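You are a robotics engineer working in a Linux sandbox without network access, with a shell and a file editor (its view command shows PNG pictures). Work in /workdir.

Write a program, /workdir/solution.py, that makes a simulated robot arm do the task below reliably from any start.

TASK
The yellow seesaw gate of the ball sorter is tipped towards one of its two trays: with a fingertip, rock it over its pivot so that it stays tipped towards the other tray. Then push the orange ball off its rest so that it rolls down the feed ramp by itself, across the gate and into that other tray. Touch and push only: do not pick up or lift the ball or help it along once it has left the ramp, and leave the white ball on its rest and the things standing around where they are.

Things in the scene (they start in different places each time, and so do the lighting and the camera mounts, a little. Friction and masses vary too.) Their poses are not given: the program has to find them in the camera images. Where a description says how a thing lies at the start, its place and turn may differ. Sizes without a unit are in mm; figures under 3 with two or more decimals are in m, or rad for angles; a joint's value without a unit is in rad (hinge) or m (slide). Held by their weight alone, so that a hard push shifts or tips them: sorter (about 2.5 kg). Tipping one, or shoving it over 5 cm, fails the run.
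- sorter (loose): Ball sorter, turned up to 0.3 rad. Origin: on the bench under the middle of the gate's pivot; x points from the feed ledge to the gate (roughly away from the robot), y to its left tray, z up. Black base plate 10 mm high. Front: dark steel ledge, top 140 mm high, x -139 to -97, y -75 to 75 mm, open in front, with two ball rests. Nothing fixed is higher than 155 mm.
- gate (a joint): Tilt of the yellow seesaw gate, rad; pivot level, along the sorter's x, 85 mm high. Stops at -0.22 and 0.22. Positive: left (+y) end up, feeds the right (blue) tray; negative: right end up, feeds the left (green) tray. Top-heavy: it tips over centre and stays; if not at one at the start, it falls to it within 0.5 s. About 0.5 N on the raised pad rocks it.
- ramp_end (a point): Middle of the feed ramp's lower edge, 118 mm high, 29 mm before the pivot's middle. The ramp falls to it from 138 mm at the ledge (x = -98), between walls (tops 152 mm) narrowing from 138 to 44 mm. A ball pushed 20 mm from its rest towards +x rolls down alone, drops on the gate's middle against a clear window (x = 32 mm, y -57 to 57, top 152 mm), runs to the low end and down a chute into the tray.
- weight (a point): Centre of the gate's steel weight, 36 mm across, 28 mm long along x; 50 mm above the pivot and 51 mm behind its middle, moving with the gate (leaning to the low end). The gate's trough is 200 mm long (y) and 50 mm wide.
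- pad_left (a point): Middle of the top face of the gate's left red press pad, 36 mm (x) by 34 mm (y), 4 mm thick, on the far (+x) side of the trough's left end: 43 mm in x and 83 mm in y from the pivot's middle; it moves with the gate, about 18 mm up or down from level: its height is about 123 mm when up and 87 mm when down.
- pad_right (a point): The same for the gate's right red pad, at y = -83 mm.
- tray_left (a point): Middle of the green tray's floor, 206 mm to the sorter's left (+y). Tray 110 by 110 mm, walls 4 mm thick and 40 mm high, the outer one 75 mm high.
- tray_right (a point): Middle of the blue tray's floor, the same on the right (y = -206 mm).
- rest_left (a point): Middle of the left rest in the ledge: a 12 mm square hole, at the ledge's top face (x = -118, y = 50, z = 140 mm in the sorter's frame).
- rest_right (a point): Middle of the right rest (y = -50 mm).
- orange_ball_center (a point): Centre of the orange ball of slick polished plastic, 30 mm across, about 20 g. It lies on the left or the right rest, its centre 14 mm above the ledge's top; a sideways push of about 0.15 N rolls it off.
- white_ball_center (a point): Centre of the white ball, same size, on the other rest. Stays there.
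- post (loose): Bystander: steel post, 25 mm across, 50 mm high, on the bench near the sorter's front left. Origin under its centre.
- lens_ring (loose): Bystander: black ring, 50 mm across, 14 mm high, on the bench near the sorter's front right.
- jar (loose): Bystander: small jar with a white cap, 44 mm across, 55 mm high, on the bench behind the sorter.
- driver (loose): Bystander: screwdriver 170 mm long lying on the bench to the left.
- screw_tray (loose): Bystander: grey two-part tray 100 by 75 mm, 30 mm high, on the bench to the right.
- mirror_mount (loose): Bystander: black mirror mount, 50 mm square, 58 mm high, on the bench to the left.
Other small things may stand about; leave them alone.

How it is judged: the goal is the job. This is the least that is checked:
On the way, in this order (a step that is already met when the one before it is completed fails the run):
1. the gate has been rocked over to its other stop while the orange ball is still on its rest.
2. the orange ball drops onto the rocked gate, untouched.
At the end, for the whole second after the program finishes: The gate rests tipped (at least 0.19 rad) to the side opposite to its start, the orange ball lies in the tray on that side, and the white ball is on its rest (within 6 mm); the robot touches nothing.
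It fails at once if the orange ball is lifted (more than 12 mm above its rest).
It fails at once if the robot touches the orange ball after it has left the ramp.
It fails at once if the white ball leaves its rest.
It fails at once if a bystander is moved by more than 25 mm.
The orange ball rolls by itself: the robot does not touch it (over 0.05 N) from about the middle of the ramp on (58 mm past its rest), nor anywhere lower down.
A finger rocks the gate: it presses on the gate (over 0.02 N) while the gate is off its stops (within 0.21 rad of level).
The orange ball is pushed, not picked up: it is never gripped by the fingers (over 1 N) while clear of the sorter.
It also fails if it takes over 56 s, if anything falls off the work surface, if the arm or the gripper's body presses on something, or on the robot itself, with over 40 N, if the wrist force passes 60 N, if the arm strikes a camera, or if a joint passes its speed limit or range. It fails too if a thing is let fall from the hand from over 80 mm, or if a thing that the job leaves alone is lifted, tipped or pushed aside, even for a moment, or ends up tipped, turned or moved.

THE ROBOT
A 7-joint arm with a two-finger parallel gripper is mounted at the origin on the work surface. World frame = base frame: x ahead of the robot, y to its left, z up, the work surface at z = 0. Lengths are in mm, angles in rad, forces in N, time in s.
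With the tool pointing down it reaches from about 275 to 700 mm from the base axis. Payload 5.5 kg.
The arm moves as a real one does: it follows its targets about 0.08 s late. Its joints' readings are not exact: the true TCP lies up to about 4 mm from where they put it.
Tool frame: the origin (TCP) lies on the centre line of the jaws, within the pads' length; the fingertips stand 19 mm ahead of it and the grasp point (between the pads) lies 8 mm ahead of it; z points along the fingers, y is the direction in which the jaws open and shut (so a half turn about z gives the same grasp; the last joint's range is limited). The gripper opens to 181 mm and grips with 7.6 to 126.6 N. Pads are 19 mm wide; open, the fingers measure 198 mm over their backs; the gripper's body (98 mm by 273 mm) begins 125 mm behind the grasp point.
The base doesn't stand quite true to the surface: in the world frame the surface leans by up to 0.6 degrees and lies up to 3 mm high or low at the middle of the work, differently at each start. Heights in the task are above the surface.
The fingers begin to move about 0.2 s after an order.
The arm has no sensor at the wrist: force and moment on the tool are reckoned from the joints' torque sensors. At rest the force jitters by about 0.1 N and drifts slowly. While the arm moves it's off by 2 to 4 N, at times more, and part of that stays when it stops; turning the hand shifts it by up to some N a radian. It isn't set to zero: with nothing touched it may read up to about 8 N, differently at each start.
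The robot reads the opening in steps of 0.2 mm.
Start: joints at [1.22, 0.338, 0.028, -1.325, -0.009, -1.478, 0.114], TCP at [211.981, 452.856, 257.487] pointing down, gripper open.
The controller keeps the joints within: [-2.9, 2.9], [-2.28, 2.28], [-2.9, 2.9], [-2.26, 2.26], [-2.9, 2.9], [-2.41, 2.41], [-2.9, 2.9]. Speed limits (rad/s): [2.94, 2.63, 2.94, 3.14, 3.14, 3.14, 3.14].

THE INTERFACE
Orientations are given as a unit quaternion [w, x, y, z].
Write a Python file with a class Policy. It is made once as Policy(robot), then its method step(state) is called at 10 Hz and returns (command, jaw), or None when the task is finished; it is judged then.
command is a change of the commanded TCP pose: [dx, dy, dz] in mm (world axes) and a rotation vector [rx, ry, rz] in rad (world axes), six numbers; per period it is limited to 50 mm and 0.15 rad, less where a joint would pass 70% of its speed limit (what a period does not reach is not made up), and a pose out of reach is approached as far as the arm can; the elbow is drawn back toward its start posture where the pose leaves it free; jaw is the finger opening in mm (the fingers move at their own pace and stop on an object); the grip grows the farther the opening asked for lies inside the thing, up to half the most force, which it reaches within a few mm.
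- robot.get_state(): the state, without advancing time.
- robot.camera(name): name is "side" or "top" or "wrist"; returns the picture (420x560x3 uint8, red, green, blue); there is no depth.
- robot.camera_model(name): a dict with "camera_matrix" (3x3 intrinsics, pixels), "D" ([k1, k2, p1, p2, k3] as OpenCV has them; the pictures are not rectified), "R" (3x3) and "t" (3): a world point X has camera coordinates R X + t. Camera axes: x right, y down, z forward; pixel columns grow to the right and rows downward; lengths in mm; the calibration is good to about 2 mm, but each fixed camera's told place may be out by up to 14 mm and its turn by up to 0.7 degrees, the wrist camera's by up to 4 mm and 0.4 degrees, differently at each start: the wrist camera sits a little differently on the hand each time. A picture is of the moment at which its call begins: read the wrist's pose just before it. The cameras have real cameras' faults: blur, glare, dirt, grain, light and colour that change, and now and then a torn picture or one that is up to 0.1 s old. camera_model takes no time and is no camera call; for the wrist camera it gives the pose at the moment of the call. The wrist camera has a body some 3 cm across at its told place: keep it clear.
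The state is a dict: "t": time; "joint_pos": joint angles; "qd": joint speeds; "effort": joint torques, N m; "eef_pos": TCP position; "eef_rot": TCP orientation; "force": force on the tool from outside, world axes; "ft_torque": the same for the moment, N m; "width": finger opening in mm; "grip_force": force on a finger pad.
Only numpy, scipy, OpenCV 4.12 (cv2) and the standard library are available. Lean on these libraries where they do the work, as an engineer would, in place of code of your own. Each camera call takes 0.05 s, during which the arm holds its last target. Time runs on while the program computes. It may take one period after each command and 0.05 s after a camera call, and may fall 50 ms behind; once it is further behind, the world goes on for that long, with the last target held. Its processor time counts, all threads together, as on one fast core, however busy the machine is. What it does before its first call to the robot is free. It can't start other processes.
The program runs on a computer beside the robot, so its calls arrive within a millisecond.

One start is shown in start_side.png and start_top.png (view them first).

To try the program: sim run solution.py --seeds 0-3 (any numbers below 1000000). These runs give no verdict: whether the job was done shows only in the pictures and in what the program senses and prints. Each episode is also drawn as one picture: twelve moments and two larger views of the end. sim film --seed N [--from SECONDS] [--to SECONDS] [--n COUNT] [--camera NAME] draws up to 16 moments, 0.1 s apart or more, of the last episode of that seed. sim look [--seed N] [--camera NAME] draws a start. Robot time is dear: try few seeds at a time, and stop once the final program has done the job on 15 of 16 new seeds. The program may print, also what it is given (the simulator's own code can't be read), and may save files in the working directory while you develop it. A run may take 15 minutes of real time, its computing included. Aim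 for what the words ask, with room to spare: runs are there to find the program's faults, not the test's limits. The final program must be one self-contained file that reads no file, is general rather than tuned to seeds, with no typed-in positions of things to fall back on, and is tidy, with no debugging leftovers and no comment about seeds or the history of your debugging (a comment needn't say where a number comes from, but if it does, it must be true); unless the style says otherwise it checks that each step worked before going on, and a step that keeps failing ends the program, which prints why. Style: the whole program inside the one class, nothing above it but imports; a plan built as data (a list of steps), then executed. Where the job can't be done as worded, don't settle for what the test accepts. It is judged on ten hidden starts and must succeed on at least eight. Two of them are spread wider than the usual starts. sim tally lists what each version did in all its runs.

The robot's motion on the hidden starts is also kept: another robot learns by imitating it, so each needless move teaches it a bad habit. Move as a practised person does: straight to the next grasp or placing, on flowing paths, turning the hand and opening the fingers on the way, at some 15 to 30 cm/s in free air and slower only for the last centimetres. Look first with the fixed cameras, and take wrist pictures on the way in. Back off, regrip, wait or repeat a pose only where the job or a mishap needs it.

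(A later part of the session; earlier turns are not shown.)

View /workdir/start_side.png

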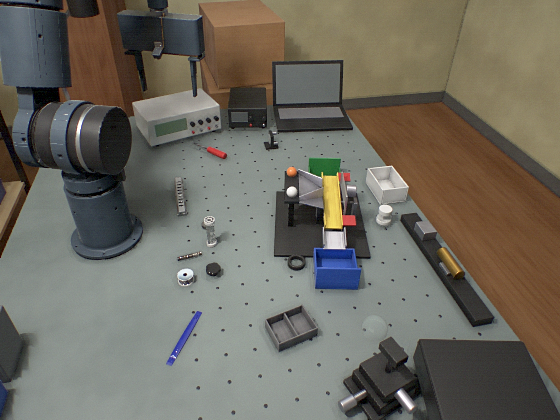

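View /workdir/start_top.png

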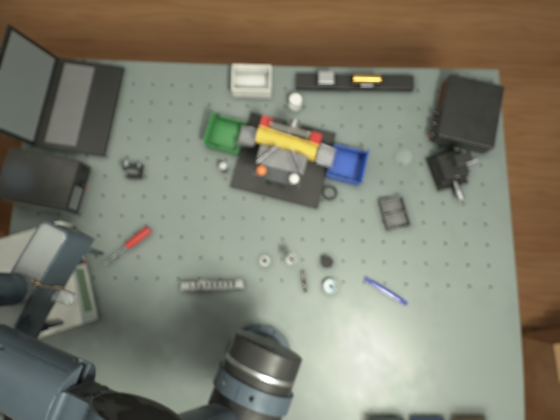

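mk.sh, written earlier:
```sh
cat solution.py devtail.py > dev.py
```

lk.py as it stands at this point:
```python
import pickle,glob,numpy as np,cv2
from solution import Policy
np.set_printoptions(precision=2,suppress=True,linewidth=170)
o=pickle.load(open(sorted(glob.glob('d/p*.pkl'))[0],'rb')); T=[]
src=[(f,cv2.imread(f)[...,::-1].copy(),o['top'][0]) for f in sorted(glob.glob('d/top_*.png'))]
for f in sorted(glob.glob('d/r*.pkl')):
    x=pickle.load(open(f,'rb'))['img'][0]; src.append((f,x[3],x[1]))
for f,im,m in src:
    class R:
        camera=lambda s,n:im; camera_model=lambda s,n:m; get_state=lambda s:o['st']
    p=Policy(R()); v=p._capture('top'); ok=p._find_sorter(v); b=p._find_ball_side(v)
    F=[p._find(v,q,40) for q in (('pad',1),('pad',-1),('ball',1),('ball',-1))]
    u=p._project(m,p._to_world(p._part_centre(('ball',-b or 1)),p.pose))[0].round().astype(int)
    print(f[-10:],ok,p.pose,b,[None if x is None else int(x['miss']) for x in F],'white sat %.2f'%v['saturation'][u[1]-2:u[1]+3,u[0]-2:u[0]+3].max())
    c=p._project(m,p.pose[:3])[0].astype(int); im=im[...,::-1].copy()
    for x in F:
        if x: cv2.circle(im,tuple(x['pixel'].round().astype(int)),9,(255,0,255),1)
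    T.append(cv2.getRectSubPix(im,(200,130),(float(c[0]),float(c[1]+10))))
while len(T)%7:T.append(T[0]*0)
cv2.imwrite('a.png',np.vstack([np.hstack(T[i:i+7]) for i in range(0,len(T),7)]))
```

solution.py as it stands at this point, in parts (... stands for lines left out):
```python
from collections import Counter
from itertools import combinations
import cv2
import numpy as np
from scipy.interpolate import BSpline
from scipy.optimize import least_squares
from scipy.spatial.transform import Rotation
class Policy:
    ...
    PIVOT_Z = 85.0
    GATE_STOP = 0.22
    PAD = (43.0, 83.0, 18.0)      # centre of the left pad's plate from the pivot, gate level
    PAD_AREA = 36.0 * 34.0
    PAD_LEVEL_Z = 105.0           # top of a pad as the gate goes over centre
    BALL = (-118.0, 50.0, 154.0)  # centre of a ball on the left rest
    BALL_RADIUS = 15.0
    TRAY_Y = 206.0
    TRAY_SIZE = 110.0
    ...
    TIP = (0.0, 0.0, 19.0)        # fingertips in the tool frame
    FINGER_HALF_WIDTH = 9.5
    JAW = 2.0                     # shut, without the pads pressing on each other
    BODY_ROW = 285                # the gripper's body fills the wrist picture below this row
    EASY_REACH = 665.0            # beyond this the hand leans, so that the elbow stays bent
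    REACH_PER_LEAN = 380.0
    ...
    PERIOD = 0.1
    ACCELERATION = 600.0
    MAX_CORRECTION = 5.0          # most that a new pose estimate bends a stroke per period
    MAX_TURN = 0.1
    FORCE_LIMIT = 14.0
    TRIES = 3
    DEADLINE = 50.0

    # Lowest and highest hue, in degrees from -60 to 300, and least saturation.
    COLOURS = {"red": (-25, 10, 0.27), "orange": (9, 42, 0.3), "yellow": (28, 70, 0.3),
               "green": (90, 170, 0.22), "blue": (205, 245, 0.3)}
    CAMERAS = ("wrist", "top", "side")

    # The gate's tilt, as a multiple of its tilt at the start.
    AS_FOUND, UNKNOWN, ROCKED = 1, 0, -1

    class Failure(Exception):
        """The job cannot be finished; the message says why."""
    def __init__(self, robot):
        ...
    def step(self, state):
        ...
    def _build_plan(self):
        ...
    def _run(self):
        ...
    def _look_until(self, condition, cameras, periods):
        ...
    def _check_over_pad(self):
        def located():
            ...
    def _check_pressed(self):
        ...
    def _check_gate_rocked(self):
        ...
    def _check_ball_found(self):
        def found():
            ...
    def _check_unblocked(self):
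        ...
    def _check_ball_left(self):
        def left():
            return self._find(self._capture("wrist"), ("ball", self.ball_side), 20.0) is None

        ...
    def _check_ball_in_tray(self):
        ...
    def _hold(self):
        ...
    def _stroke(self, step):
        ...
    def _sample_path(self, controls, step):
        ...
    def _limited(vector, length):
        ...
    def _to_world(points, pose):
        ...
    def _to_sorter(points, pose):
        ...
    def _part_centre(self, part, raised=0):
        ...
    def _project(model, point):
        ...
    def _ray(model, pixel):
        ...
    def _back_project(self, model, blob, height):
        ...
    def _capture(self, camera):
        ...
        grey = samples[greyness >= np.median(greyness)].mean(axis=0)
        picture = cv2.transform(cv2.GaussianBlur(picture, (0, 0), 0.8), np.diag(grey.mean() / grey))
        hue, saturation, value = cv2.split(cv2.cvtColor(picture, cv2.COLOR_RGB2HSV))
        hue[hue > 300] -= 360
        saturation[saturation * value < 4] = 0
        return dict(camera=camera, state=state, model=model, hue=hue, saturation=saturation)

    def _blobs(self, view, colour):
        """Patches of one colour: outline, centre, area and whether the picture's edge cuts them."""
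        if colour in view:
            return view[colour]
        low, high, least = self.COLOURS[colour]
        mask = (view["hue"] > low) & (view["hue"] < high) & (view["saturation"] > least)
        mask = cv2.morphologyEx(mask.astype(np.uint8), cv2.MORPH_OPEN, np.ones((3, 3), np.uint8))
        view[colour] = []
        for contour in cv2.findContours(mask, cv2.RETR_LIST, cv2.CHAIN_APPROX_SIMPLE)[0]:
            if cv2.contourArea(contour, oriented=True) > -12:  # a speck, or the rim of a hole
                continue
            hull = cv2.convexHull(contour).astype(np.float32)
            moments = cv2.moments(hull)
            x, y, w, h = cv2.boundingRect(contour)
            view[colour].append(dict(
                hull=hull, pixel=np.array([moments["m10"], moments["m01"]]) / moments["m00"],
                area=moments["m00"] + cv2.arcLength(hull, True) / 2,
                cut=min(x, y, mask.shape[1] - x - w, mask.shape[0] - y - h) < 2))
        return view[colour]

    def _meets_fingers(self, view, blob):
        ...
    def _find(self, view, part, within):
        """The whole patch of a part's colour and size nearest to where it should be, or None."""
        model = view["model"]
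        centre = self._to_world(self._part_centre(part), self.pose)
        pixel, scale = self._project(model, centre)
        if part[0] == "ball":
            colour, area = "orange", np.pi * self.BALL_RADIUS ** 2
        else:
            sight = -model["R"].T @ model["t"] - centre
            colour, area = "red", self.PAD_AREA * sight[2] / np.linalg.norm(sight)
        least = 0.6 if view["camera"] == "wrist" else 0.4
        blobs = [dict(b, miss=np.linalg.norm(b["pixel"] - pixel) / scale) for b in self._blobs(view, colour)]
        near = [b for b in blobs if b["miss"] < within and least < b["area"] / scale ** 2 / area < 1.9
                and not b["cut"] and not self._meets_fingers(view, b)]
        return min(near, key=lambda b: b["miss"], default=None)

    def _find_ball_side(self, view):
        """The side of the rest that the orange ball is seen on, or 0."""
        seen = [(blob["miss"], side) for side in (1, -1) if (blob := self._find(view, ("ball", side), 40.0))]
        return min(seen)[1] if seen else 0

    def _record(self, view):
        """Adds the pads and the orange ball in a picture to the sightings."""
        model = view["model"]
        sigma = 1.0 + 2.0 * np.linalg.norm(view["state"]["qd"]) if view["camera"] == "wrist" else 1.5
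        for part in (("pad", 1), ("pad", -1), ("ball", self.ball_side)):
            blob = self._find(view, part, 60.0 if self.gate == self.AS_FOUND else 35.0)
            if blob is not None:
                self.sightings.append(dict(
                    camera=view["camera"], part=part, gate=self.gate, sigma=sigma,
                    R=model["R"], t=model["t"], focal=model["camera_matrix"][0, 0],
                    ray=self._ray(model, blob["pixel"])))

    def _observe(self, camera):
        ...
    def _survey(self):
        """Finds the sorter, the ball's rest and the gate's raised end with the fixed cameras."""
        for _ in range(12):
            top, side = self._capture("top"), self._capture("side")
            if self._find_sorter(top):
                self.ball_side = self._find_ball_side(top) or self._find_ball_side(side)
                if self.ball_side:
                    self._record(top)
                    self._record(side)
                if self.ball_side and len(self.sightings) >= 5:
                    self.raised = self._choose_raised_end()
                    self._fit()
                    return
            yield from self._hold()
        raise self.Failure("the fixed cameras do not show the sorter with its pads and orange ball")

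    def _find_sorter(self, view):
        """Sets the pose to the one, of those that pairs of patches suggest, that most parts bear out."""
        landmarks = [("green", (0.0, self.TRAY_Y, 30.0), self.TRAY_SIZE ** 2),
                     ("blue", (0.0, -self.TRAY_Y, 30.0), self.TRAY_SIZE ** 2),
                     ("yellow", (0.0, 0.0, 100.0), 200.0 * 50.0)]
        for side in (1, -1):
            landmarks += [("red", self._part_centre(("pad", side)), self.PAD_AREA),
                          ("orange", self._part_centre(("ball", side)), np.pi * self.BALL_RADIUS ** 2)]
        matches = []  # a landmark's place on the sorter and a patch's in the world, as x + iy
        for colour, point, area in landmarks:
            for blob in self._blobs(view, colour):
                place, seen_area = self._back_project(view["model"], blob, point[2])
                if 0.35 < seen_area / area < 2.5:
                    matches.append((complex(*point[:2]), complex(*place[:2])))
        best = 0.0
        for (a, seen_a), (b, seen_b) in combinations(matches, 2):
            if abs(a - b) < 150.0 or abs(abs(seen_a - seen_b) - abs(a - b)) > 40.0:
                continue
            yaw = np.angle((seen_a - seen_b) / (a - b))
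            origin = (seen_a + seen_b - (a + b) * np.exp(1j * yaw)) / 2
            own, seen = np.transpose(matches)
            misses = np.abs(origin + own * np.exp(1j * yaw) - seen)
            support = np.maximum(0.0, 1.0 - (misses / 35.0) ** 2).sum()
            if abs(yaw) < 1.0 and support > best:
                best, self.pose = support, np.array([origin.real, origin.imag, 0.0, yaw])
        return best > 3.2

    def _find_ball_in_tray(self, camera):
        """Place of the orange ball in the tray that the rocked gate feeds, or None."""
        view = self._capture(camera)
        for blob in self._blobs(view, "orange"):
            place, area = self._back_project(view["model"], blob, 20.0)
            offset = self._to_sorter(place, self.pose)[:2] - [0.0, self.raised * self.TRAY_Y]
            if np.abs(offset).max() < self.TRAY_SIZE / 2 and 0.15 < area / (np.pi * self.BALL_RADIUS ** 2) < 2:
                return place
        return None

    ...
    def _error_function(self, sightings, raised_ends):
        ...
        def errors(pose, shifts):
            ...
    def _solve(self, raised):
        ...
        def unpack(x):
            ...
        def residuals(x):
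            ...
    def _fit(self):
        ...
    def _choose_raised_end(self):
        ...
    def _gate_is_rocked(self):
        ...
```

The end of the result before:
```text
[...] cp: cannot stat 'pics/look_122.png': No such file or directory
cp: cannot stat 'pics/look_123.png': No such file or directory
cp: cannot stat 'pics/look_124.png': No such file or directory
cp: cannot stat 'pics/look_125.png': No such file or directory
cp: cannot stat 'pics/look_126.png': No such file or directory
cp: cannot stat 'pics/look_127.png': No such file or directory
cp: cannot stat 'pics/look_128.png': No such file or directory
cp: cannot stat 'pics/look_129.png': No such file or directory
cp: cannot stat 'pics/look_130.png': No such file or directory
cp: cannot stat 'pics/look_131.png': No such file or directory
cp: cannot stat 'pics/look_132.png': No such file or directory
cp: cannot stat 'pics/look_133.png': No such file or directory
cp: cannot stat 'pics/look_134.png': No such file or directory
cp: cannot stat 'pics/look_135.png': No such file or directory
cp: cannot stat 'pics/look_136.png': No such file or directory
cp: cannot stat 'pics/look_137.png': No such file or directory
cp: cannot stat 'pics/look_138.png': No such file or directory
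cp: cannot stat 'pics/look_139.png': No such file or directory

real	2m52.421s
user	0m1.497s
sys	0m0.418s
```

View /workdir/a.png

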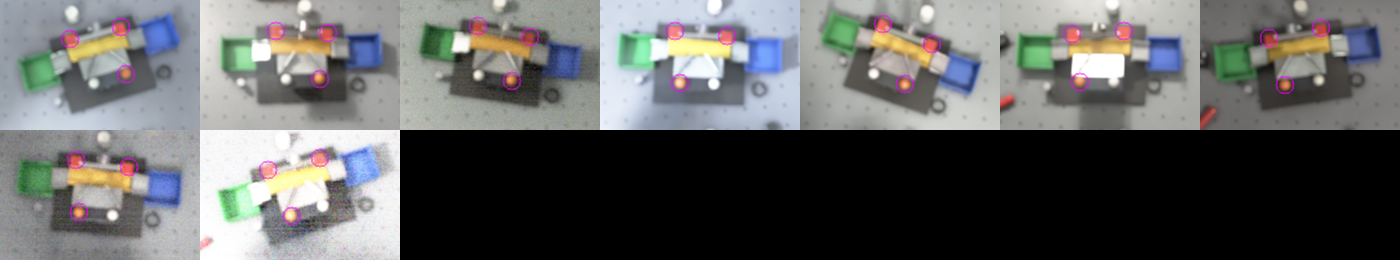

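```bash
cd /workdir; i=100; for f in $(ls -tr pics/look_* | tail -40); do cp $f d/top_$i.png; i=$((i+1)); done; ls pics | grep look | head -5; python3 lk.py | head -40
```

View /workdir/a.png

```text
look_1.png
look_10.png
look_11.png
look_12.png
look_13.png
op_100.png True [578.98 -54.82   0.    -0.23] 1 [10, 3, 2, None] white sat 0.07
op_101.png True [635.72 -91.     0.     0.08] -1 [6, 7, None, 7] white sat 0.05
op_102.png True [601.6  -62.25   0.    -0.11] -1 [8, 3, None, 3] white sat 0.06
op_103.png True [ 558.65 -100.29    0.      0.26] 1 [9, 2, 5, None] white sat 0.05
op_104.png True [561.99 145.27   0.    -0.22] 1 [7, 4, 7, None] white sat 0.06
op_105.png True [593.31 -63.19   0.     0.19] -1 [9, 0, None, 0] white sat 0.07
op_106.png True [571.74 -43.72   0.     0.19] -1 [8, 0, None, 0] white sat 0.09
op_107.png True [557.52  63.39   0.    -0.16] -1 [11, 3, None, 0] white sat 0.05
op_108.png True [ 580.9  -128.77    0.      0.09] 1 [10, 13, 8, None] white sat 0.06
op_109.png True [617.65  40.47   0.    -0.09] 1 [1, 9, 4, None] white sat 0.05
op_110.png True [605.   103.51   0.    -0.  ] 1 [8, 2, 2, None] white sat 0.05
op_111.png True [514.26  53.54   0.     0.15] 1 [2, 8, 2, None] white sat 0.08
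op_112.png True [ 549.88 -119.73    0.     -0.16] 1 [0, 9, 0, None] white sat 0.12
op_113.png True [581.27 -93.83   0.     0.13] -1 [11, 0, None, 0] white sat 0.04
op_114.png True [585.37   5.4    0.     0.13] 1 [4, 12, 2, None] white sat 0.06
op_115.png False [561.26 -94.24   0.     0.12] 0 [11, 9, None, None] white sat 0.04
op_116.png True [629.89  92.     0.     0.31] -1 [10, 1, None, 5] white sat 0.04
op_117.png True [592.9   72.18   0.    -0.03] -1 [12, 5, None, 0] white sat 0.08
op_118.png True [516.22 174.52   0.    -0.12] -1 [2, 10, None, 2] white sat 0.04
op_119.png True [562.88  36.42   0.     0.3 ] -1 [7, 12, None, 5] white sat 0.03
op_120.png True [534.02 -35.01   0.     0.21] 1 [11, 1, 2, None] white sat 0.05
op_121.png True [582.1  -50.09   0.     0.13] -1 [0, 6, None, 0] white sat 0.08
op_122.png True [554.46 -53.43   0.    -0.12] 1 [2, 9, 2, None] white sat 0.09
op_123.png True [532.    19.78   0.    -0.16] -1 [0, 8, None, 0] white sat 0.09
op_124.png True [531.79 -38.86   0.     0.18] 1 [1, 10, 1, None] white sat 0.06
op_125.png True [ 650.84 -137.27    0.     -0.07] -1 [7, 2, None, 2] white sat 0.07
op_126.png False [630.82 169.26   0.     0.36] 1 [None, None, 2, None] white sat 0.03
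op_127.png True [511.1  -34.02   0.     0.03] 0 [3, 11, None, None] white sat 0.10
op_128.png True [562.32 -48.6    0.    -0.04] 1 [10, 3, 6, None] white sat 0.06
op_129.png True [ 542.86 -183.55    0.      0.07] -1 [6, 10, None, 3] white sat 0.06
op_130.png True [ 514.45 -117.64    0.      0.22] 1 [3, 7, 1, None] white sat 0.06
op_131.png True [603.69  26.16   0.    -0.19] 1 [1, 11, 1, None] white sat 0.06
op_132.png True [584.16   5.45   0.     0.27] 1 [7, 0, 0, None] white sat 0.05
op_133.png True [570.08 -14.35   0.     0.15] 1 [6, 0, 0, None] white sat 0.07
op_134.png True [ 615.15 -109.71    0.     -0.22] -1 [0, 8, None, 0] white sat 0.07
op_135.png True [579.62 -41.49   0.     0.25] 1 [9, 0, 0, None] white sat 0.04
op_136.png True [644.6    6.     0.    -0.04] -1 [5, 11, None, 5] white sat 0.05
op_137.png True [587.67  -9.2    0.     0.1 ] 1 [8, 0, 0, None] white sat 0.02
op_138.png True [593.38  93.86   0.     0.1 ] 1 [7, 0, 1, None] white sat 0.08
op_139.png True [533.25 139.48   0.    -0.27] -1 [7, 1, None, 0] white sat 0.04
```

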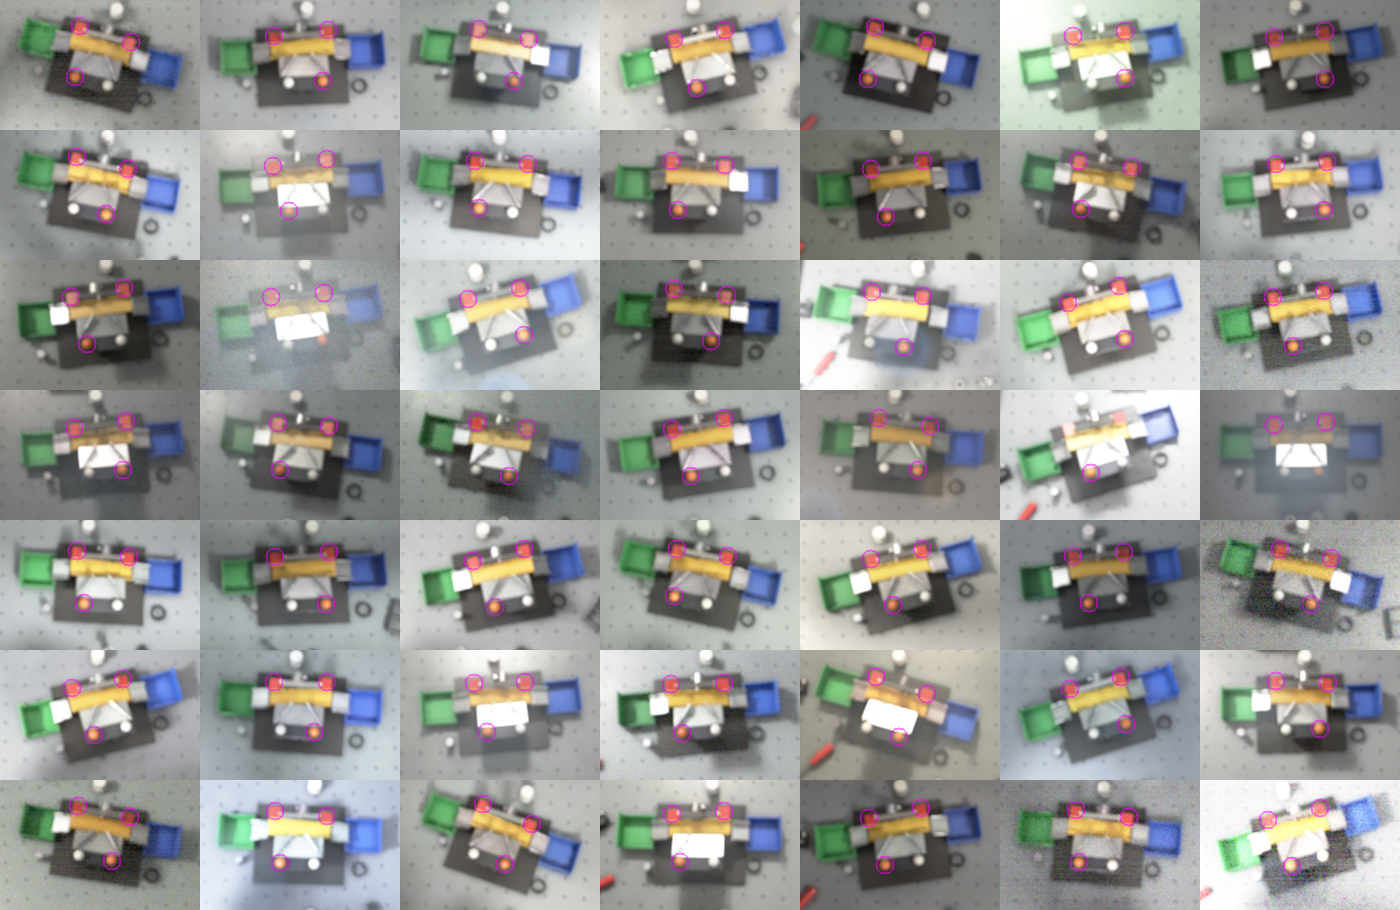

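```bash
cd /workdir; python3 - <<'E'
s=open('solution.py').read()
def rep(a,b):
    global s
    assert s.count(a)==1,a
    s=s.replace(a,b)
rep('''    CAMERAS = (''','''    PALENESS = (1.0, 0.7, 0.5)    # shares of that saturation to try in turn: glare washes colours out
    CAMERAS = (''')
rep("def _blobs(self, view, colour):","def _blobs(self, view, colour, share):")
rep("""        if colour in view:
            return view[colour]
""","""        if (colour, share) in view:
            return view[colour, share]
""")
rep('(view["saturation"] > least)','(view["saturation"] > share * least)')
rep("        view[colour] = []\n","        blobs = view[colour, share] = []\n")
rep("view[colour].append(dict(","blobs.append(dict(")
rep("        return view[colour]\n","        return blobs\n")
a=s.index("        blobs = [dict(b, miss"); b=s.index("    def _record")
s=s[:a]+'''        for share in self.PALENESS:
            blobs = [dict(b, share=share, miss=np.linalg.norm(b["pixel"] - pixel) / scale)
                     for b in self._blobs(view, colour, share)]
            near = [b for b in blobs if b["miss"] < within and least < b["area"] / scale ** 2 / area < 1.9
                    and not b["cut"]]
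            if near:
                blob = min(near, key=lambda b: b["miss"])
                return None if self._meets_fingers(view, blob) else blob
        return None

    def _find_ball_side(self, view):
        """The side of the rest that the orange ball is seen on, or 0."""
        seen = [(-blob["share"], blob["miss"], side) for side in (1, -1)
                if (blob := self._find(view, ("ball", side), 40.0))]
        return min(seen)[2] if seen else 0

'''+s[b:]
rep("if self._find_sorter(top):","if any(self._find_sorter(top, share) for share in self.PALENESS):")
rep("def _find_sorter(self, view):","def _find_sorter(self, view, share):")
rep("for blob in self._blobs(view, colour):","for blob in self._blobs(view, colour, share):")
rep("return best > 3.2","return best > 2.5")
rep("len(self.sightings) >= 5","len(self.sightings) >= 4")
rep('self._blobs(view, "orange"):','self._blobs(view, "orange", self.PALENESS[1]):')
rep('''            return self._find(self._capture("wrist"), ("ball", self.ball_side), 20.0) is None''','''            return self._find(self._capture("wrist"), ("ball", self.ball_side), 15.0) is None''')
open('solution.py','w').write(s)
E
sed -i 's/ok=p._find_sorter(v)/ok=any(p._find_sorter(v,k) for k in p.PALENESS)/' lk.py; python3 lk.py | awk '{print}' | grep -E "False|None, None|115|126|127"; python3 lk.py | grep -vc "None"
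sh mk.sh; sim run dev.py --seeds 115,125,126,127 | grep -v drawn; python3 an.py 4
```

View /workdir/a.png

```text
op_115.png True [561.26 -94.24   0.     0.12] 0 [11, 9, None, None] white sat 0.04
op_126.png True [630.82 169.26   0.     0.36] 1 [None, 7, 2, None] white sat 0.03
op_127.png True [511.1  -34.02   0.     0.03] 0 [3, 11, None, None] white sat 0.10
0
seed 115: ran (9.75 s)
  peaks (forces smoothed over 0.04 s; joint_speed as a share of its limit): {'wrist_N': 3.03, 'joint_speed': 0.2}
  printed:
    Done: the gate is rocked over and the orange ball lies in its tray.
    /workdir/d/r1799217535298.pkl t=8.40 [554.94, -94.12, -1.5, 0.11] 1 -1 15
seed 125: ran (10.25 s)
  peaks (forces smoothed over 0.04 s; joint_speed as a share of its limit): {'wrist_N': 2.99, 'joint_speed': 0.25}
  printed:
    Done: the gate is rocked over and the orange ball lies in its tray.
    /workdir/d/r1799217535689.pkl t=8.90 [640.76, -146.48, 1.13, -0.12] 1 -1 15
seed 126: ran (9.45 s)
  peaks (forces smoothed over 0.04 s; joint_speed as a share of its limit): {'wrist_N': 3.13, 'joint_speed': 0.32}
  printed:
    Done: the gate is rocked over and the orange ball lies in its tray.
    /workdir/d/r1799217537961.pkl t=8.10 [636.13, 148.38, 2.16, 0.3] 1 1 17
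seed 127: ran (10.25 s)
  peaks (forces smoothed over 0.04 s; joint_speed as a share of its limit): {'wrist_N': 3.16, 'joint_speed': 0.27}
  printed:
    Done: the gate is rocked over and the orange ball lies in its tray.
    /workdir/d/r1799217536486.pkl t=8.90 [545.05, -54.65, 1.36, -0.04] -1 -1 17
4 run
d/r1799217535298.pkl [554.9 -94.1  -1.5   0.1] holds [] q4max -1.10
    tp+1:1.0 tp-1:0.8 sp+1:2.3 sp-1:0.3 sb-1:1.1 wp+1:2.1 wp+1:0.8 wp-1:2.8 wp-1:1.3 wp-1:1.2 wp+1:0.3 wp-1:2.5 wb-1:1.5
    first [-5.8 -3.7  1.4] at press [0.4 1.1 1. ] low [45.7 84.3 96.9] dF 3.4 3.4 push minz 148.4
d/r1799217535689.pkl [ 640.8 -146.5    1.1   -0.1] holds [] q4max -0.75
    tp+1:1.1 tp-1:0.9 tb-1:1.2 sp+1:1.7 sp-1:0.4 sb-1:0.9 wp+1:3.3 wp+1:0.4 wp-1:5.5 wp-1:1.0 wp-1:0.8 wp+1:1.2 wb-1:1.4
    first [-5.8 -1.  -0.9] at press [ 0.3 -0.4 -0.8] low [44.9 82.6 94.6] dF 4.2 3.8 push minz 148.7
d/r1799217536486.pkl [545.1 -54.7   1.4  -0. ] holds [] q4max -1.04
    tp+1:0.6 tp-1:0.4 sp+1:0.6 sp-1:0.6 sb-1:0.1 wp+1:2.1 wp-1:0.3 wp+1:2.2 wp-1:2.1 wp+1:0.6 wp+1:0.2 wp+1:1.9 wp-1:0.8 wb-1:2.0
    first [ 1.8  4.7 -1.2] at press [ 0.8 -0.2 -0.1] low [ 45.6 -82.8  95.6] dF 2.9 3.4 push minz 149.0
d/r1799217537961.pkl [636.1 148.4   2.2   0.3] holds [] q4max -0.75
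    tp-1:1.0 tb+1:1.1 sp+1:2.0 sp-1:0.9 sb+1:1.2 wp+1:1.6 wp+1:0.8 wp-1:4.8 wp-1:0.9 wp-1:0.3 wp+1:1.2 wp-1:0.9 wb+1:2.2
    first [-7.   1.2 -2. ] at press [ 0.9 -0.9 -1.3] low [44.8 81.9 94.3] dF 3.9 4.5 push minz 149.1
```

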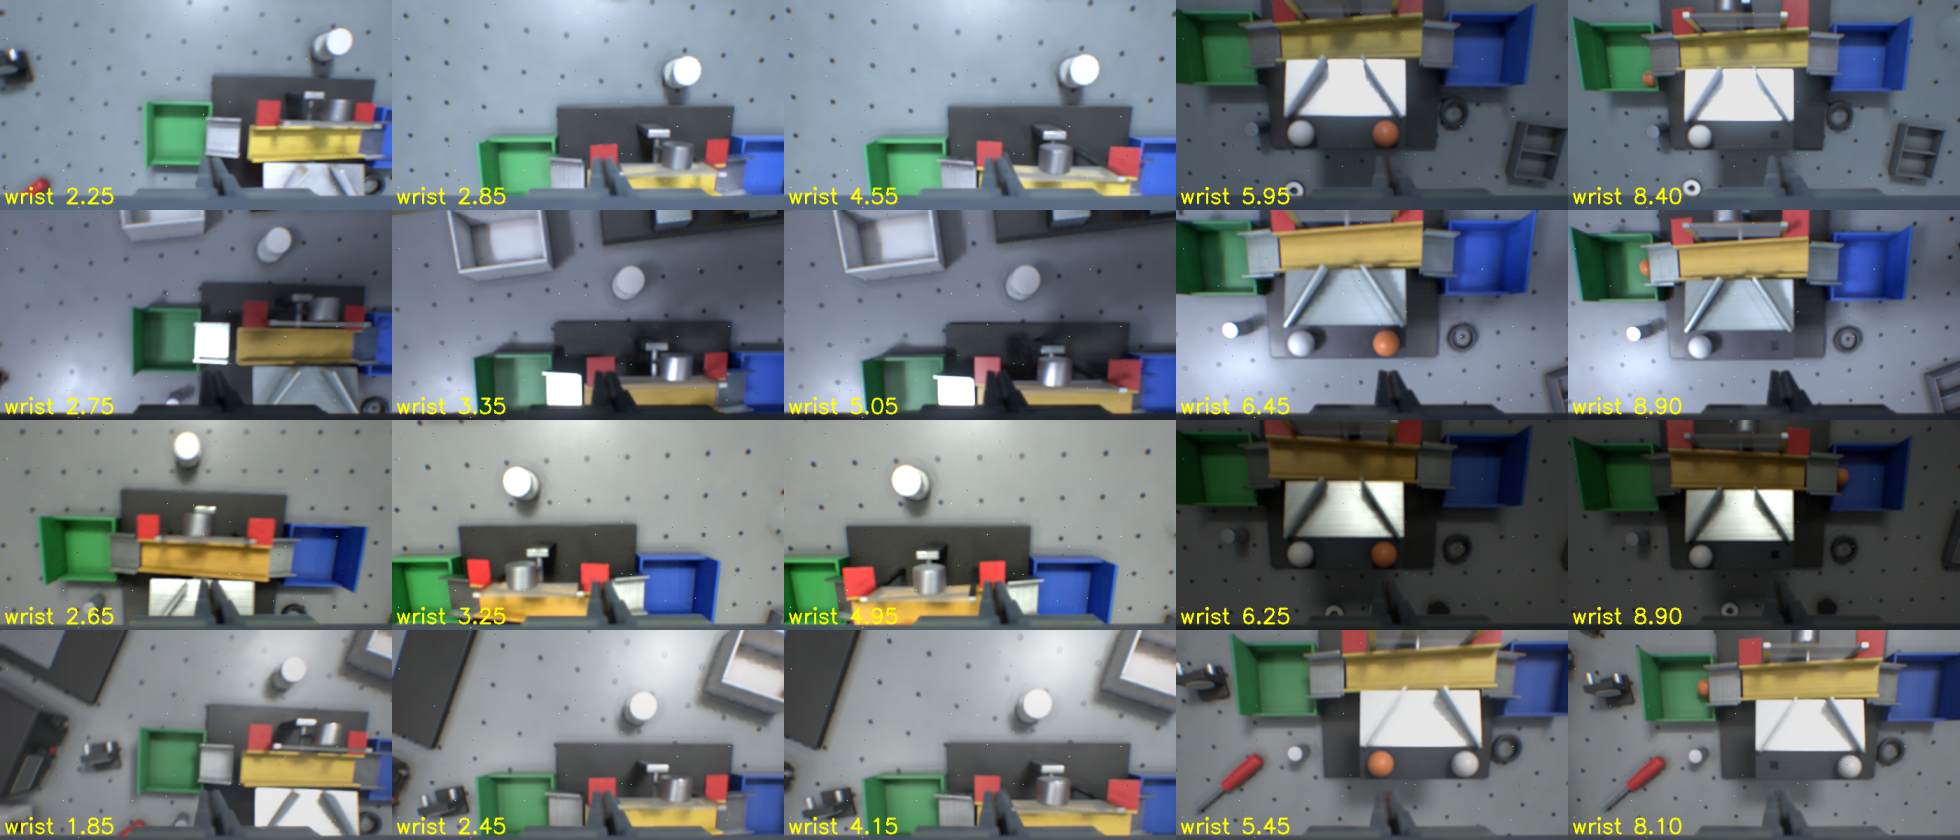

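```bash
cd /workdir; cat > faulttail.py <<'E'

_D=Policy
class Policy(_D):
    EASY_REACH=400.0
    def _survey(s):
        yield from super()._survey()
        s.raised=-s.raised; s.ball_side=-s.ball_side; s.hide=0
        s.sightings=[x for x in s.sightings if x['part'][0]!='ball']
    def _build_plan(s):
        p=super()._build_plan()
        if not s.failures['lift off the pad']: p[1]['path'][-1]=(*p[1]['path'][-1][:2],114)
        else: p[1]['path'][-1]=(*p[1]['path'][-1][:2],96)
        if not s.failures['withdraw']: p[4]['path']=p[4]['path'][:2]; p[5]['path']=[(-150,p[5]['path'][0][1],225)]
        return p
    def _find_ball_in_tray(s,c):
        return super()._find_ball_in_tray(c) if s.failures['watch the tray'] else None
E
cat dev.py faulttail.py > fault.py; sim run fault.py --seeds 7,125
```

```text
seed 7: ran (20.7 s)
  peaks (forces smoothed over 0.04 s; joint_speed as a share of its limit): {'wrist_N': 3.25, 'joint_speed': 0.27}
  printed:
    reach the pad: the other pad is the raised one; trying again.
    lift off the pad: the gate has not gone over; trying again.
    reach behind the ball: the orange ball is not seen on its rest; trying again.
    withdraw: the orange ball is still on its rest; trying again.
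    watch the tray: the orange ball is not seen lying in the tray; trying again.
    Done: the gate is rocked over and the orange ball lies in its tray.
    /workdir/d/r1799217619267.pkl t=19.35 [545.6, 92.75, 8.11, 0.08] -1 1 46
seed 125: ran (22.1 s)
  peaks (forces smoothed over 0.04 s; joint_speed as a share of its limit): {'wrist_N': 3.22, 'joint_speed': 0.33}
  printed:
    reach the pad: the other pad is the raised one; trying again.
    lift off the pad: the gate has not gone over; trying again.
    reach behind the ball: the orange ball is not seen on its rest; trying again.
    withdraw: the orange ball is still on its rest; trying again.
    watch the tray: the orange ball is not seen lying in the tray; trying again.
    Done: the gate is rocked over and the orange ball lies in its tray.
    /workdir/d/r1799217615155.pkl t=20.75 [641.12, -145.05, 6.39, -0.12] 1 -1 46
seed 7 drawn, picture: /workdir/pics/film_25_7.png
seed 125 drawn, picture: /workdir/pics/film_25_125.png
2 run
```

View /workdir/pics/film_25_125.png

```bash
cd /workdir; python3 an.py one d/r1799217535689.pkl | cut -c1-130 | awk 'NR>15'; sed -n 88,150p solution.py; awk 'length>110' solution.py
```

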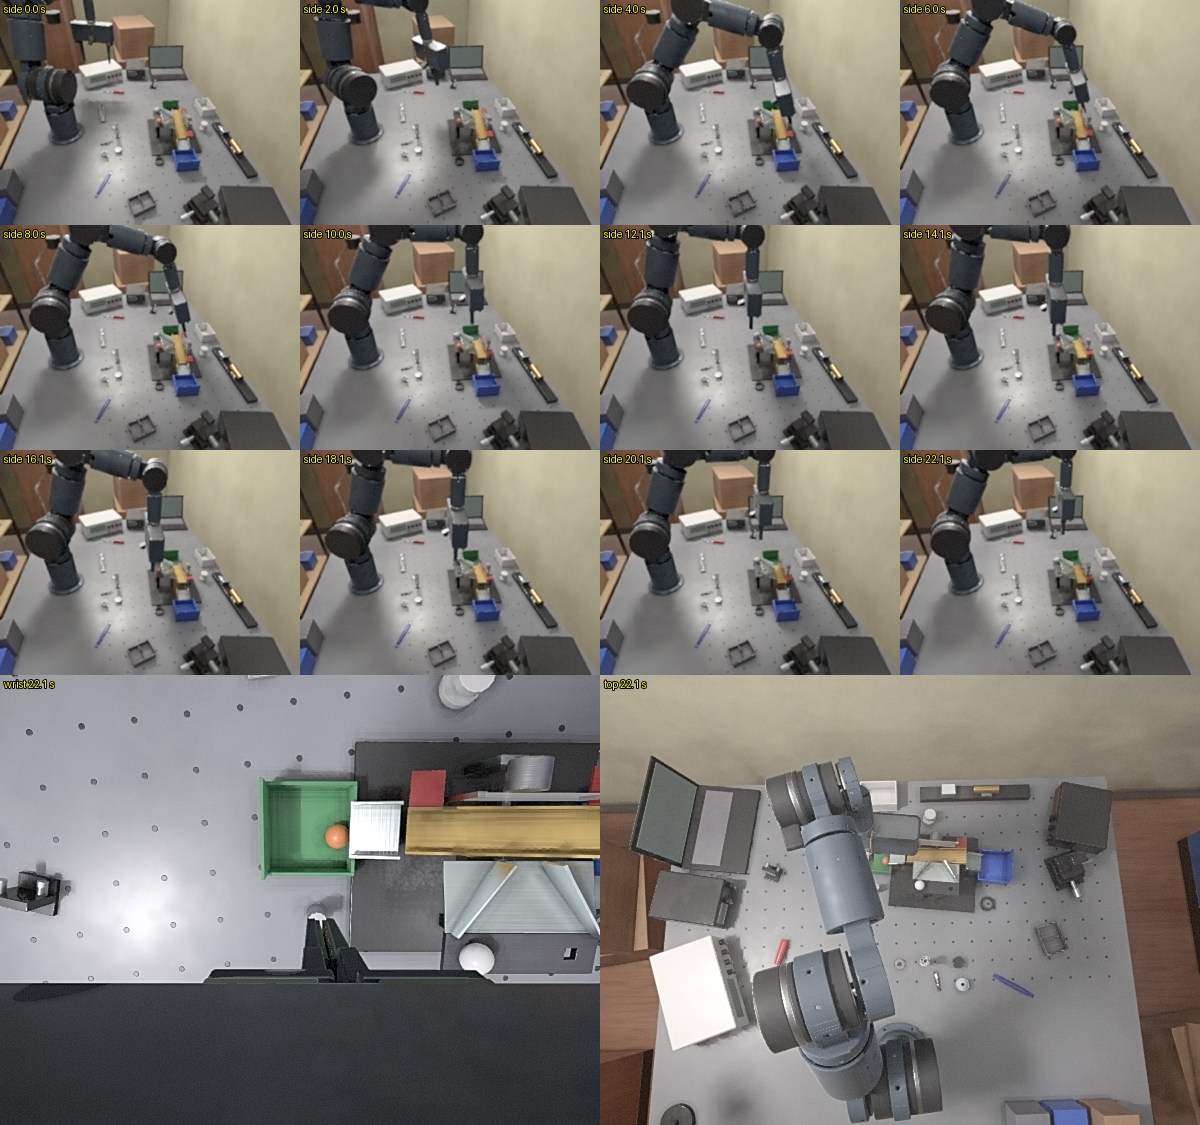

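```text
1.60 reach the  tip [-260.5  330.8  231.8] tgt [-222.   304.8  228.6] F [-1.7 -2.  -0.6] q4 -1.41 [ 635.  -147.4    0.2] -0.128 cp
1.70 reach the  tip [-240.5  313.6  230.7] tgt [-201.8  287.5  227.2] F [-2.2  0.4  0.4] q4 -1.39 [ 635.  -147.4    0.2] -0.128 cp
1.80 reach the  tip [-220.5  296.5  229.5] tgt [-181.6  270.3  225.6] F [-1.3  0.7  0.2] q4 -1.37 [ 635.  -147.4    0.2] -0.128 cp
1.90 reach the  tip [-200.2  279.4  228.2] tgt [-161.3  253.1  223.8] F [-1.9 -0.1  1.6] q4 -1.35 [ 635.  -147.4    0.2] -0.128 cp
2.00 reach the  tip [-179.5  262.5  226.7] tgt [-141.1  235.9  221.8] F [0.1 1.4 0.9] q4 -1.32 [ 635.  -147.4    0.2] -0.128 cpu 0
2.10 reach the  tip [-157.8  244.6  225.3] tgt [-120.9  218.7  219.5] F [-2.6 -1.2  1.5] q4 -1.28 [ 635.  -147.4    0.2] -0.128 cp
2.20 reach the  tip [-136.8  225.1  223.9] tgt [-100.8  201.5  216.9] F [-2.9 -1.   0.9] q4 -1.25 [ 635.  -147.4    0.2] -0.128 cp
2.30 reach the  tip [-116.8  207.   221.9] tgt [-80.6 184.4 214. ] F [-2.4 -1.6 -1.1] q4 -1.21 [ 635.  -147.4    0.2] -0.128 cpu 0
2.40 reach the  tip [-96.9 190.1 219.4] tgt [-56.6 166.6 210.5] F [-2.2 -0.5  1.3] q4 -1.17 [ 640.6 -149.6    0.3] -0.132 cpu 0.03
2.55 reach the  tip [-75.2 171.3 214.8] tgt [-35.1 149.2 206.4] F [-5.7  0.1 -0.5] q4 -1.11 [ 640.6 -149.6    0.3] -0.132 cpu 0.00
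2.65 reach the  tip [-53.7 158.7 214.3] tgt [-14.6 132.1 201.5] F [-0.7  0.5  1. ] q4 -1.05 [ 640.6 -149.6    0.3] -0.132 cpu 0.00
2.75 reach the  tip [-31.7 142.7 209.3] tgt [  5.  115.9 195.2] F [-1.4  0.6  1.9] q4 -0.99 [ 642.3 -148.7    0.2] -0.114 cpu 0.03
2.90 reach the  tip [-10.9 122.5 200.1] tgt [ 23.4 100.7 187.1] F [-4.3 -0.1 -0.3] q4 -0.93 [ 642.3 -148.7    0.2] -0.114 cpu 0.00
3.00 reach the  tip [  6.9 109.3 197.9] tgt [ 37.   89.5 178. ] F [-3.4 -2.2  3. ] q4 -0.87 [ 642.3 -148.7    0.2] -0.114 cpu 0.00
3.10 reach the  tip [ 26.   95.5 189.8] tgt [ 44.6  83.4 168.3] F [-1.4 -3.6  1.2] q4 -0.81 [ 641.8 -148.     0.3] -0.119 cpu 0.03
3.25 reach the  tip [ 37.7  83.4 174.6] tgt [ 46.8  81.7 159.1] F [-2.  -1.6 -0.1] q4 -0.77 [ 641.8 -148.     0.3] -0.119 cpu 0.00
3.35 press the  tip [ 41.9  80.5 168.2] tgt [ 46.7  82.  152.3] F [-3.8 -1.9  0.4] q4 -0.77 [ 641.1 -146.9    0.3] -0.125 cpu 0.05
3.50 press the  tip [ 49.2  82.5 161.3] tgt [ 46.6  82.2 145.5] F [-0.2 -1.7  2.8] q4 -0.77 [ 641.1 -146.9    0.3] -0.125 cpu 0.00
3.60 press the  tip [ 48.1  82.1 153.5] tgt [ 46.6  82.3 138.7] F [-0.8 -2.   1.7] q4 -0.79 [ 641.1 -146.9    0.3] -0.125 cpu 0.00
3.70 press the  tip [ 46.8  83.1 145.1] tgt [ 46.5  82.4 131.9] F [-2.2 -1.3  1.3] q4 -0.82 [ 641.1 -146.9    0.3] -0.125 cpu 0.00
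3.80 press the  tip [ 46.8  83.5 138.1] tgt [ 46.5  82.5 125.1] F [-0.5 -2.3  1.5] q4 -0.83 [ 641.1 -146.9    0.3] -0.125 cpu 0.00
3.90 press the  tip [ 46.9  83.2 131.5] tgt [ 46.5  82.5 118.3] F [-1.7 -0.5  0.4] q4 -0.85 [ 641.1 -146.9    0.3] -0.125 cpu 0.00
4.00 press the  tip [ 47.1  82.9 125.2] tgt [ 46.5  82.6 111.5] F [-3.4 -1.8  0.9] q4 -0.87 [ 641.1 -146.9    0.3] -0.125 cpu 0.00
4.10 press the  tip [ 47.1  82.9 118.3] tgt [ 46.5  82.6 104.7] F [-1.4 -1.8  2.6] q4 -0.89 [ 641.1 -146.9    0.3] -0.125 cpu 0.00
4.20 press the  tip [ 46.8  82.8 110.9] tgt [46.5 82.6 98.1] F [-2.5 -0.4  1.4] q4 -0.90 [ 641.1 -146.9    0.3] -0.125 cpu 0.000 6
4.30 press the  tip [ 46.6  82.8 103.6] tgt [46.5 82.6 95.2] F [-3.2 -0.8  1.1] q4 -0.92 [ 641.1 -146.9    0.3] -0.125 cpu 0.000 6
4.40 lift off t tip [46.1 82.7 97.4] tgt [46.5 82.6 97.9] F [-2.5  0.1 -0.6] q4 -0.93 [ 641.1 -146.9    0.3] -0.125 cpu 0.000 6
4.50 lift off t tip [45.8 82.6 95. ] tgt [ 46.5  82.6 105.9] F [-2.1  0.   0.7] q4 -0.94 [ 641.1 -146.9    0.3] -0.125 cpu 0.000 6
4.60 lift off t tip [44.9 82.6 94.6] tgt [ 46.5  82.6 119.2] F [-2.5 -1.1 -1.4] q4 -0.94 [ 641.1 -146.9    0.3] -0.125 cpu 0.000 6
4.70 lift off t tip [ 41.4  82.4 100.9] tgt [ 46.5  82.6 136.1] F [-2.9 -1.9 -1.6] q4 -0.92 [ 641.1 -146.9    0.3] -0.125 cpu 0.00
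4.80 lift off t tip [ 43.9  82.5 118.1] tgt [ 46.5  82.6 153. ] F [-0.8 -1.   1.9] q4 -0.89 [ 641.1 -146.9    0.3] -0.125 cpu 0.02
4.95 lift off t tip [ 46.   83.  139.4] tgt [ 46.5  82.6 169.2] F [ 0.6 -1.2 -1.3] q4 -0.86 [ 641.1 -146.9    0.3] -0.125 cpu 0.00
5.05 reach behi tip [ 44.6  82.1 153.8] tgt [ 43.9  80.9 182.3] F [-4.  -1.   0.3] q4 -0.82 [ 641.1 -146.9    0.3] -0.125 cpu 0.02
5.20 reach behi tip [ 45.8  82.9 172. ] tgt [ 36.1  75.8 193.4] F [-3.4 -0.  -0.2] q4 -0.78 [ 641.1 -146.9    0.3] -0.125 cpu 0.00
5.30 reach behi tip [ 41.4  80.5 182. ] tgt [ 21.7  66.3 202.7] F [-1.   0.   2.3] q4 -0.75 [ 641.1 -146.9    0.3] -0.125 cpu 0.00
5.40 reach behi tip [ 35.   75.  193.3] tgt [  1.1  52.8 209.3] F [-0.8 -2.   1.9] q4 -0.75 [ 641.1 -146.9    0.3] -0.125 cpu 0.00
5.50 reach behi tip [ 22.1  65.5 204.8] tgt [-21.   38.4 212.7] F [-1.8 -0.5  1.6] q4 -0.79 [ 641.1 -146.9    0.3] -0.125 cpu 0.00
5.60 reach behi tip [ -1.8  52.  211.9] tgt [-43.3  23.8 214.1] F [-1.8 -0.8  0. ] q4 -0.85 [ 641.1 -146.9    0.3] -0.125 cpu 0.00
5.70 reach behi tip [-24.1  36.  216.6] tgt [-65.5   9.2 214.1] F [-1.9 -1.5 -0.5] q4 -0.92 [ 641.1 -146.9    0.3] -0.125 cpu 0.00
5.80 reach behi tip [-46.4  21.  218.3] tgt [-87.8  -5.4 213.1] F [-0.6 -1.4  0.7] q4 -0.99 [ 641.1 -146.9    0.3] -0.125 cpu 0.00
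5.90 reach behi tip [-68.5   6.5 217.9] tgt [-110.   -19.9  210.5] F [-2.7 -0.7  0.5] q4 -1.06 [ 641.1 -146.9    0.3] -0.125 cpu 0
6.00 reach behi tip [-90.   -7.9 215.9] tgt [-130.7  -33.5  205.5] F [-0.9  0.6  0.6] q4 -1.13 [ 641.1 -146.9    0.3] -0.125 cpu 0
6.10 reach behi tip [-112.2  -22.4  212.5] tgt [-145.8  -43.4  198.1] F [-3.1 -0.9  1.8] q4 -1.20 [ 641.1 -146.9    0.3] -0.125 cp
6.20 reach behi tip [-132.2  -35.9  208.3] tgt [-153.9  -48.5  189.3] F [-2.8 -1.8 -1.1] q4 -1.28 [ 641.2 -146.4    1. ] -0.125 cp
6.35 reach behi tip [-146.7  -45.9  201.4] tgt [-156.1  -49.9  179.7] F [-2.6 -1.5  3.6] q4 -1.33 [ 641.2 -146.4    1. ] -0.125 cp
6.45 push the b tip [-151.2  -48.6  191.6] tgt [-156.1  -49.9  173.3] F [-3.9 -2.5  0.3] q4 -1.37 [ 640.8 -146.5    1.1] -0.124 cp
6.60 push the b tip [-155.1  -49.6  181.5] tgt [-156.   -49.9  167. ] F [-3.9 -1.6  0.4] q4 -1.40 [ 640.8 -146.5    1.1] -0.124 cp
6.70 push the b tip [-153.5  -49.7  176.5] tgt [-155.5  -50.   160.6] F [-1.5 -1.4 -0.1] q4 -1.41 [ 640.8 -146.5    1.1] -0.124 cp
6.80 push the b tip [-154.4  -49.6  168.5] tgt [-154.3  -50.   154.3] F [-2.9 -1.1 -1.3] q4 -1.42 [ 640.8 -146.5    1.1] -0.124 cp
6.90 push the b tip [-154.9  -50.2  160.6] tgt [-151.5  -50.   151. ] F [-2.4 -2.1  0.2] q4 -1.43 [ 640.8 -146.5    1.1] -0.124 cp
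7.00 push the b tip [-154.4  -51.2  154.4] tgt [-145.9  -50.   151. ] F [-1.7 -0.7 -1.2] q4 -1.44 [ 640.8 -146.5    1.1] -0.124 cp
7.10 push the b tip [-154.1  -51.7  150.2] tgt [-139.5  -50.   151. ] F [-3. -1. -2.] q4 -1.44 [ 640.8 -146.5    1.1] -0.124 cpu 0
7.20 push the b tip [-147.3  -49.5  148.7] tgt [-133.1  -50.   151. ] F [-1.7  0.5  0.4] q4 -1.43 [ 640.8 -146.5    1.1] -0.124 cp
7.30 push the b tip [-138.3  -48.6  150. ] tgt [-126.7  -50.   151. ] F [-2.1 -0.4 -0.7] q4 -1.40 [ 640.8 -146.5    1.1] -0.124 cp
7.40 push the b tip [-131.4  -49.   150.5] tgt [-120.4  -50.   151. ] F [-1.8 -0.9 -1.7] q4 -1.38 [ 640.8 -146.5    1.1] -0.124 cp
7.50 push the b tip [-125.2  -49.4  150.7] tgt [-117.5  -50.   151. ] F [-4.1 -1.8  1.2] q4 -1.36 [ 640.8 -146.5    1.1] -0.124 cp
7.60 withdraw tip [-119.3  -49.5  150.8] tgt [-118.5  -50.   154. ] F [-2.9 -0.4 -0.7] q4 -1.34 [ 640.8 -146.5    1.1] -0.124 cpu 
7.70 withdraw tip [-117.6  -49.3  150.8] tgt [-121.6  -50.   163.2] F [-2.2 -1.4 -0.6] q4 -1.33 [ 640.8 -146.5    1.1] -0.124 cpu 
7.80 withdraw tip [-120.9  -49.4  152.5] tgt [-126.7  -50.   178.4] F [-2.  -1.8 -2.4] q4 -1.33 [ 640.8 -146.5    1.1] -0.124 cpu 
7.90 withdraw tip [-125.1  -49.5  162.5] tgt [-133.3  -50.   197.6] F [-2.9 -2.1 -2.4] q4 -1.32 [ 640.8 -146.5    1.1] -0.124 cpu 
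8.00 withdraw tip [-129.4  -49.6  180.8] tgt [-138.4  -50.   212.8] F [-1.6 -1.7 -2.8] q4 -1.31 [ 640.8 -146.5    1.1] -0.124 cpu 
8.10 withdraw tip [-134.4  -49.8  201. ] tgt [-141.5  -50.   222. ] F [-2.3 -1.4  0.3] q4 -1.29 [ 640.8 -146.5    1.1] -0.124 cpu 
8.20 withdraw tip [-138.3  -50.   216.4] tgt [-142.5  -50.   225. ] F [-2.7 -0.3  0. ] q4 -1.28 [ 640.8 -146.5    1.1] -0.124 cpu 
8.30 withdraw tip [-140.8  -49.9  224.3] tgt [-142.5  -50.   225. ] F [-3.7 -0.5 -1.3] q4 -1.27 [ 640.8 -146.5    1.1] -0.124 cpu 
8.45 withdraw tip [-142.2  -49.7  225.7] tgt [-142.5  -50.   225. ] F [-1.7 -1.6 -2. ] q4 -1.26 [ 640.8 -146.5    1.1] -0.124 cpu 
8.60 withdraw tip [-142.   -49.8  225.6] tgt [-142.5  -50.   225. ] F [-1.9 -1.1 -2.3] q4 -1.26 [ 640.8 -146.5    1.1] -0.124 cpu 
8.75 withdraw tip [-141.8  -49.8  225.6] tgt [-142.5  -50.   225. ] F [-1.8 -1.1 -2.4] q4 -1.26 [ 640.8 -146.5    1.1] -0.124 cpu 
8.90 withdraw tip [-141.7  -49.8  225.5] tgt [-142.5  -50.   225. ] F [-1.5 -1.2 -2.4] q4 -1.26 [ 640.8 -146.5    1.1] -0.124 cpu 

    def _build_plan(self):
        """The steps of the job, as data.

        path: the fingertip's spline control points in the sorter's frame ("here" is the stroke's
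        starting x and y); looks: the camera to use so many periods before the stroke's end;
        guarded: stop on a force; retry: the step to take up again if the check fails.
        """
        here = (np.nan, np.nan)
        pad = (self.PAD[0] + 3.0, self.raised * self.PAD[1])
        reach = np.linalg.norm(self._to_world([*pad, 0.0], self.pose)[:2])
        lean = np.clip((reach - self.EASY_REACH) / self.REACH_PER_LEAN, 0.0, 0.3)
        # Half of the way from level to the other stop; deeper if the gate has failed to go over.
        press_z = self.PAD_LEVEL_Z - 9.0 - 4.0 * self.failures["lift off the pad"]
        touch_x = self.BALL[0] - self.BALL_RADIUS - self.FINGER_HALF_WIDTH
        ball_y, push_z = self.ball_side * self.BALL[1], self.BALL[2] - 3.0
        behind = (touch_x - 14.0, ball_y)
        # The chute's lip can hide the ball: only then does the hand go over for a closer look.
        closer = [(-70.0, self.raised * self.TRAY_Y, 225)] if self.failures["watch the tray"] else []
        return [
            dict(name="reach the pad", path=[(*pad, 235), (*pad, 160)], lean=lean,
                 speed=270, exit_speed=80, looks={8: "wrist", 5: "wrist", 2: "wrist", 0: "wrist"},
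                 check=self._check_over_pad, retry="reach the pad"),
            dict(name="press the pad", path=[(*pad, 140), (*pad, press_z)], lean=lean,
                 speed=70, guarded=True,
                 check=self._check_pressed, retry="reach the pad"),
            dict(name="lift off the pad", path=[(*pad, 170)], lean=lean,
                 speed=180, exit_speed=150, looks={2: "side", 0: "wrist"},
                 check=self._check_gate_rocked, retry="press the pad"),
            dict(name="reach behind the ball", path=[(*here, 215), (*behind, 215), (*behind, 180)],
                 speed=260, exit_speed=80, looks={2: "wrist", 0: "wrist"},
                 check=self._check_ball_found, retry="reach behind the ball"),
            dict(name="push the ball",
                 path=[(*behind, push_z), (touch_x - 4.0, ball_y, push_z), (touch_x + 25.0, ball_y, push_z)],
                 speed=65, guarded=True,
                 check=self._check_unblocked, retry="reach behind the ball"),
            dict(name="withdraw", path=[(touch_x, ball_y, 225)], speed=200,
                 check=self._check_ball_left, retry="reach behind the ball"),
            dict(name="watch the tray", path=closer, speed=250,
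                 check=self._check_ball_in_tray, retry="watch the tray"),
        ]

    def _run(self):
        """Executes the plan, yielding one command per period."""
        self.heading = Rotation.from_quat(self.state["eef_rot"], scalar_first=True)
        self.target = self.state["eef_pos"] + self.heading.apply(self.TIP)
        yield from self._survey()
        plan = self._build_plan()
        names = [step["name"] for step in plan]
        index = 0
        while index < len(plan):
            step = plan[index]
            if step["path"]:
                yield from self._stroke(step)
            problem = yield from step["check"]()
            if problem is None:
                index += 1
                continue
            self.failures[step["name"]] += 1
            if self.failures[step["name"]] >= self.TRIES:
                raise self.Failure(f"{step['name']}: {problem}")
            print(f"{step['name']}: {problem}; trying again.")
            yield from self._hold()
            if np.abs(offset).max() < self.TRAY_SIZE / 2 and 0.15 < area / (np.pi * self.BALL_RADIUS ** 2) < 2:
```

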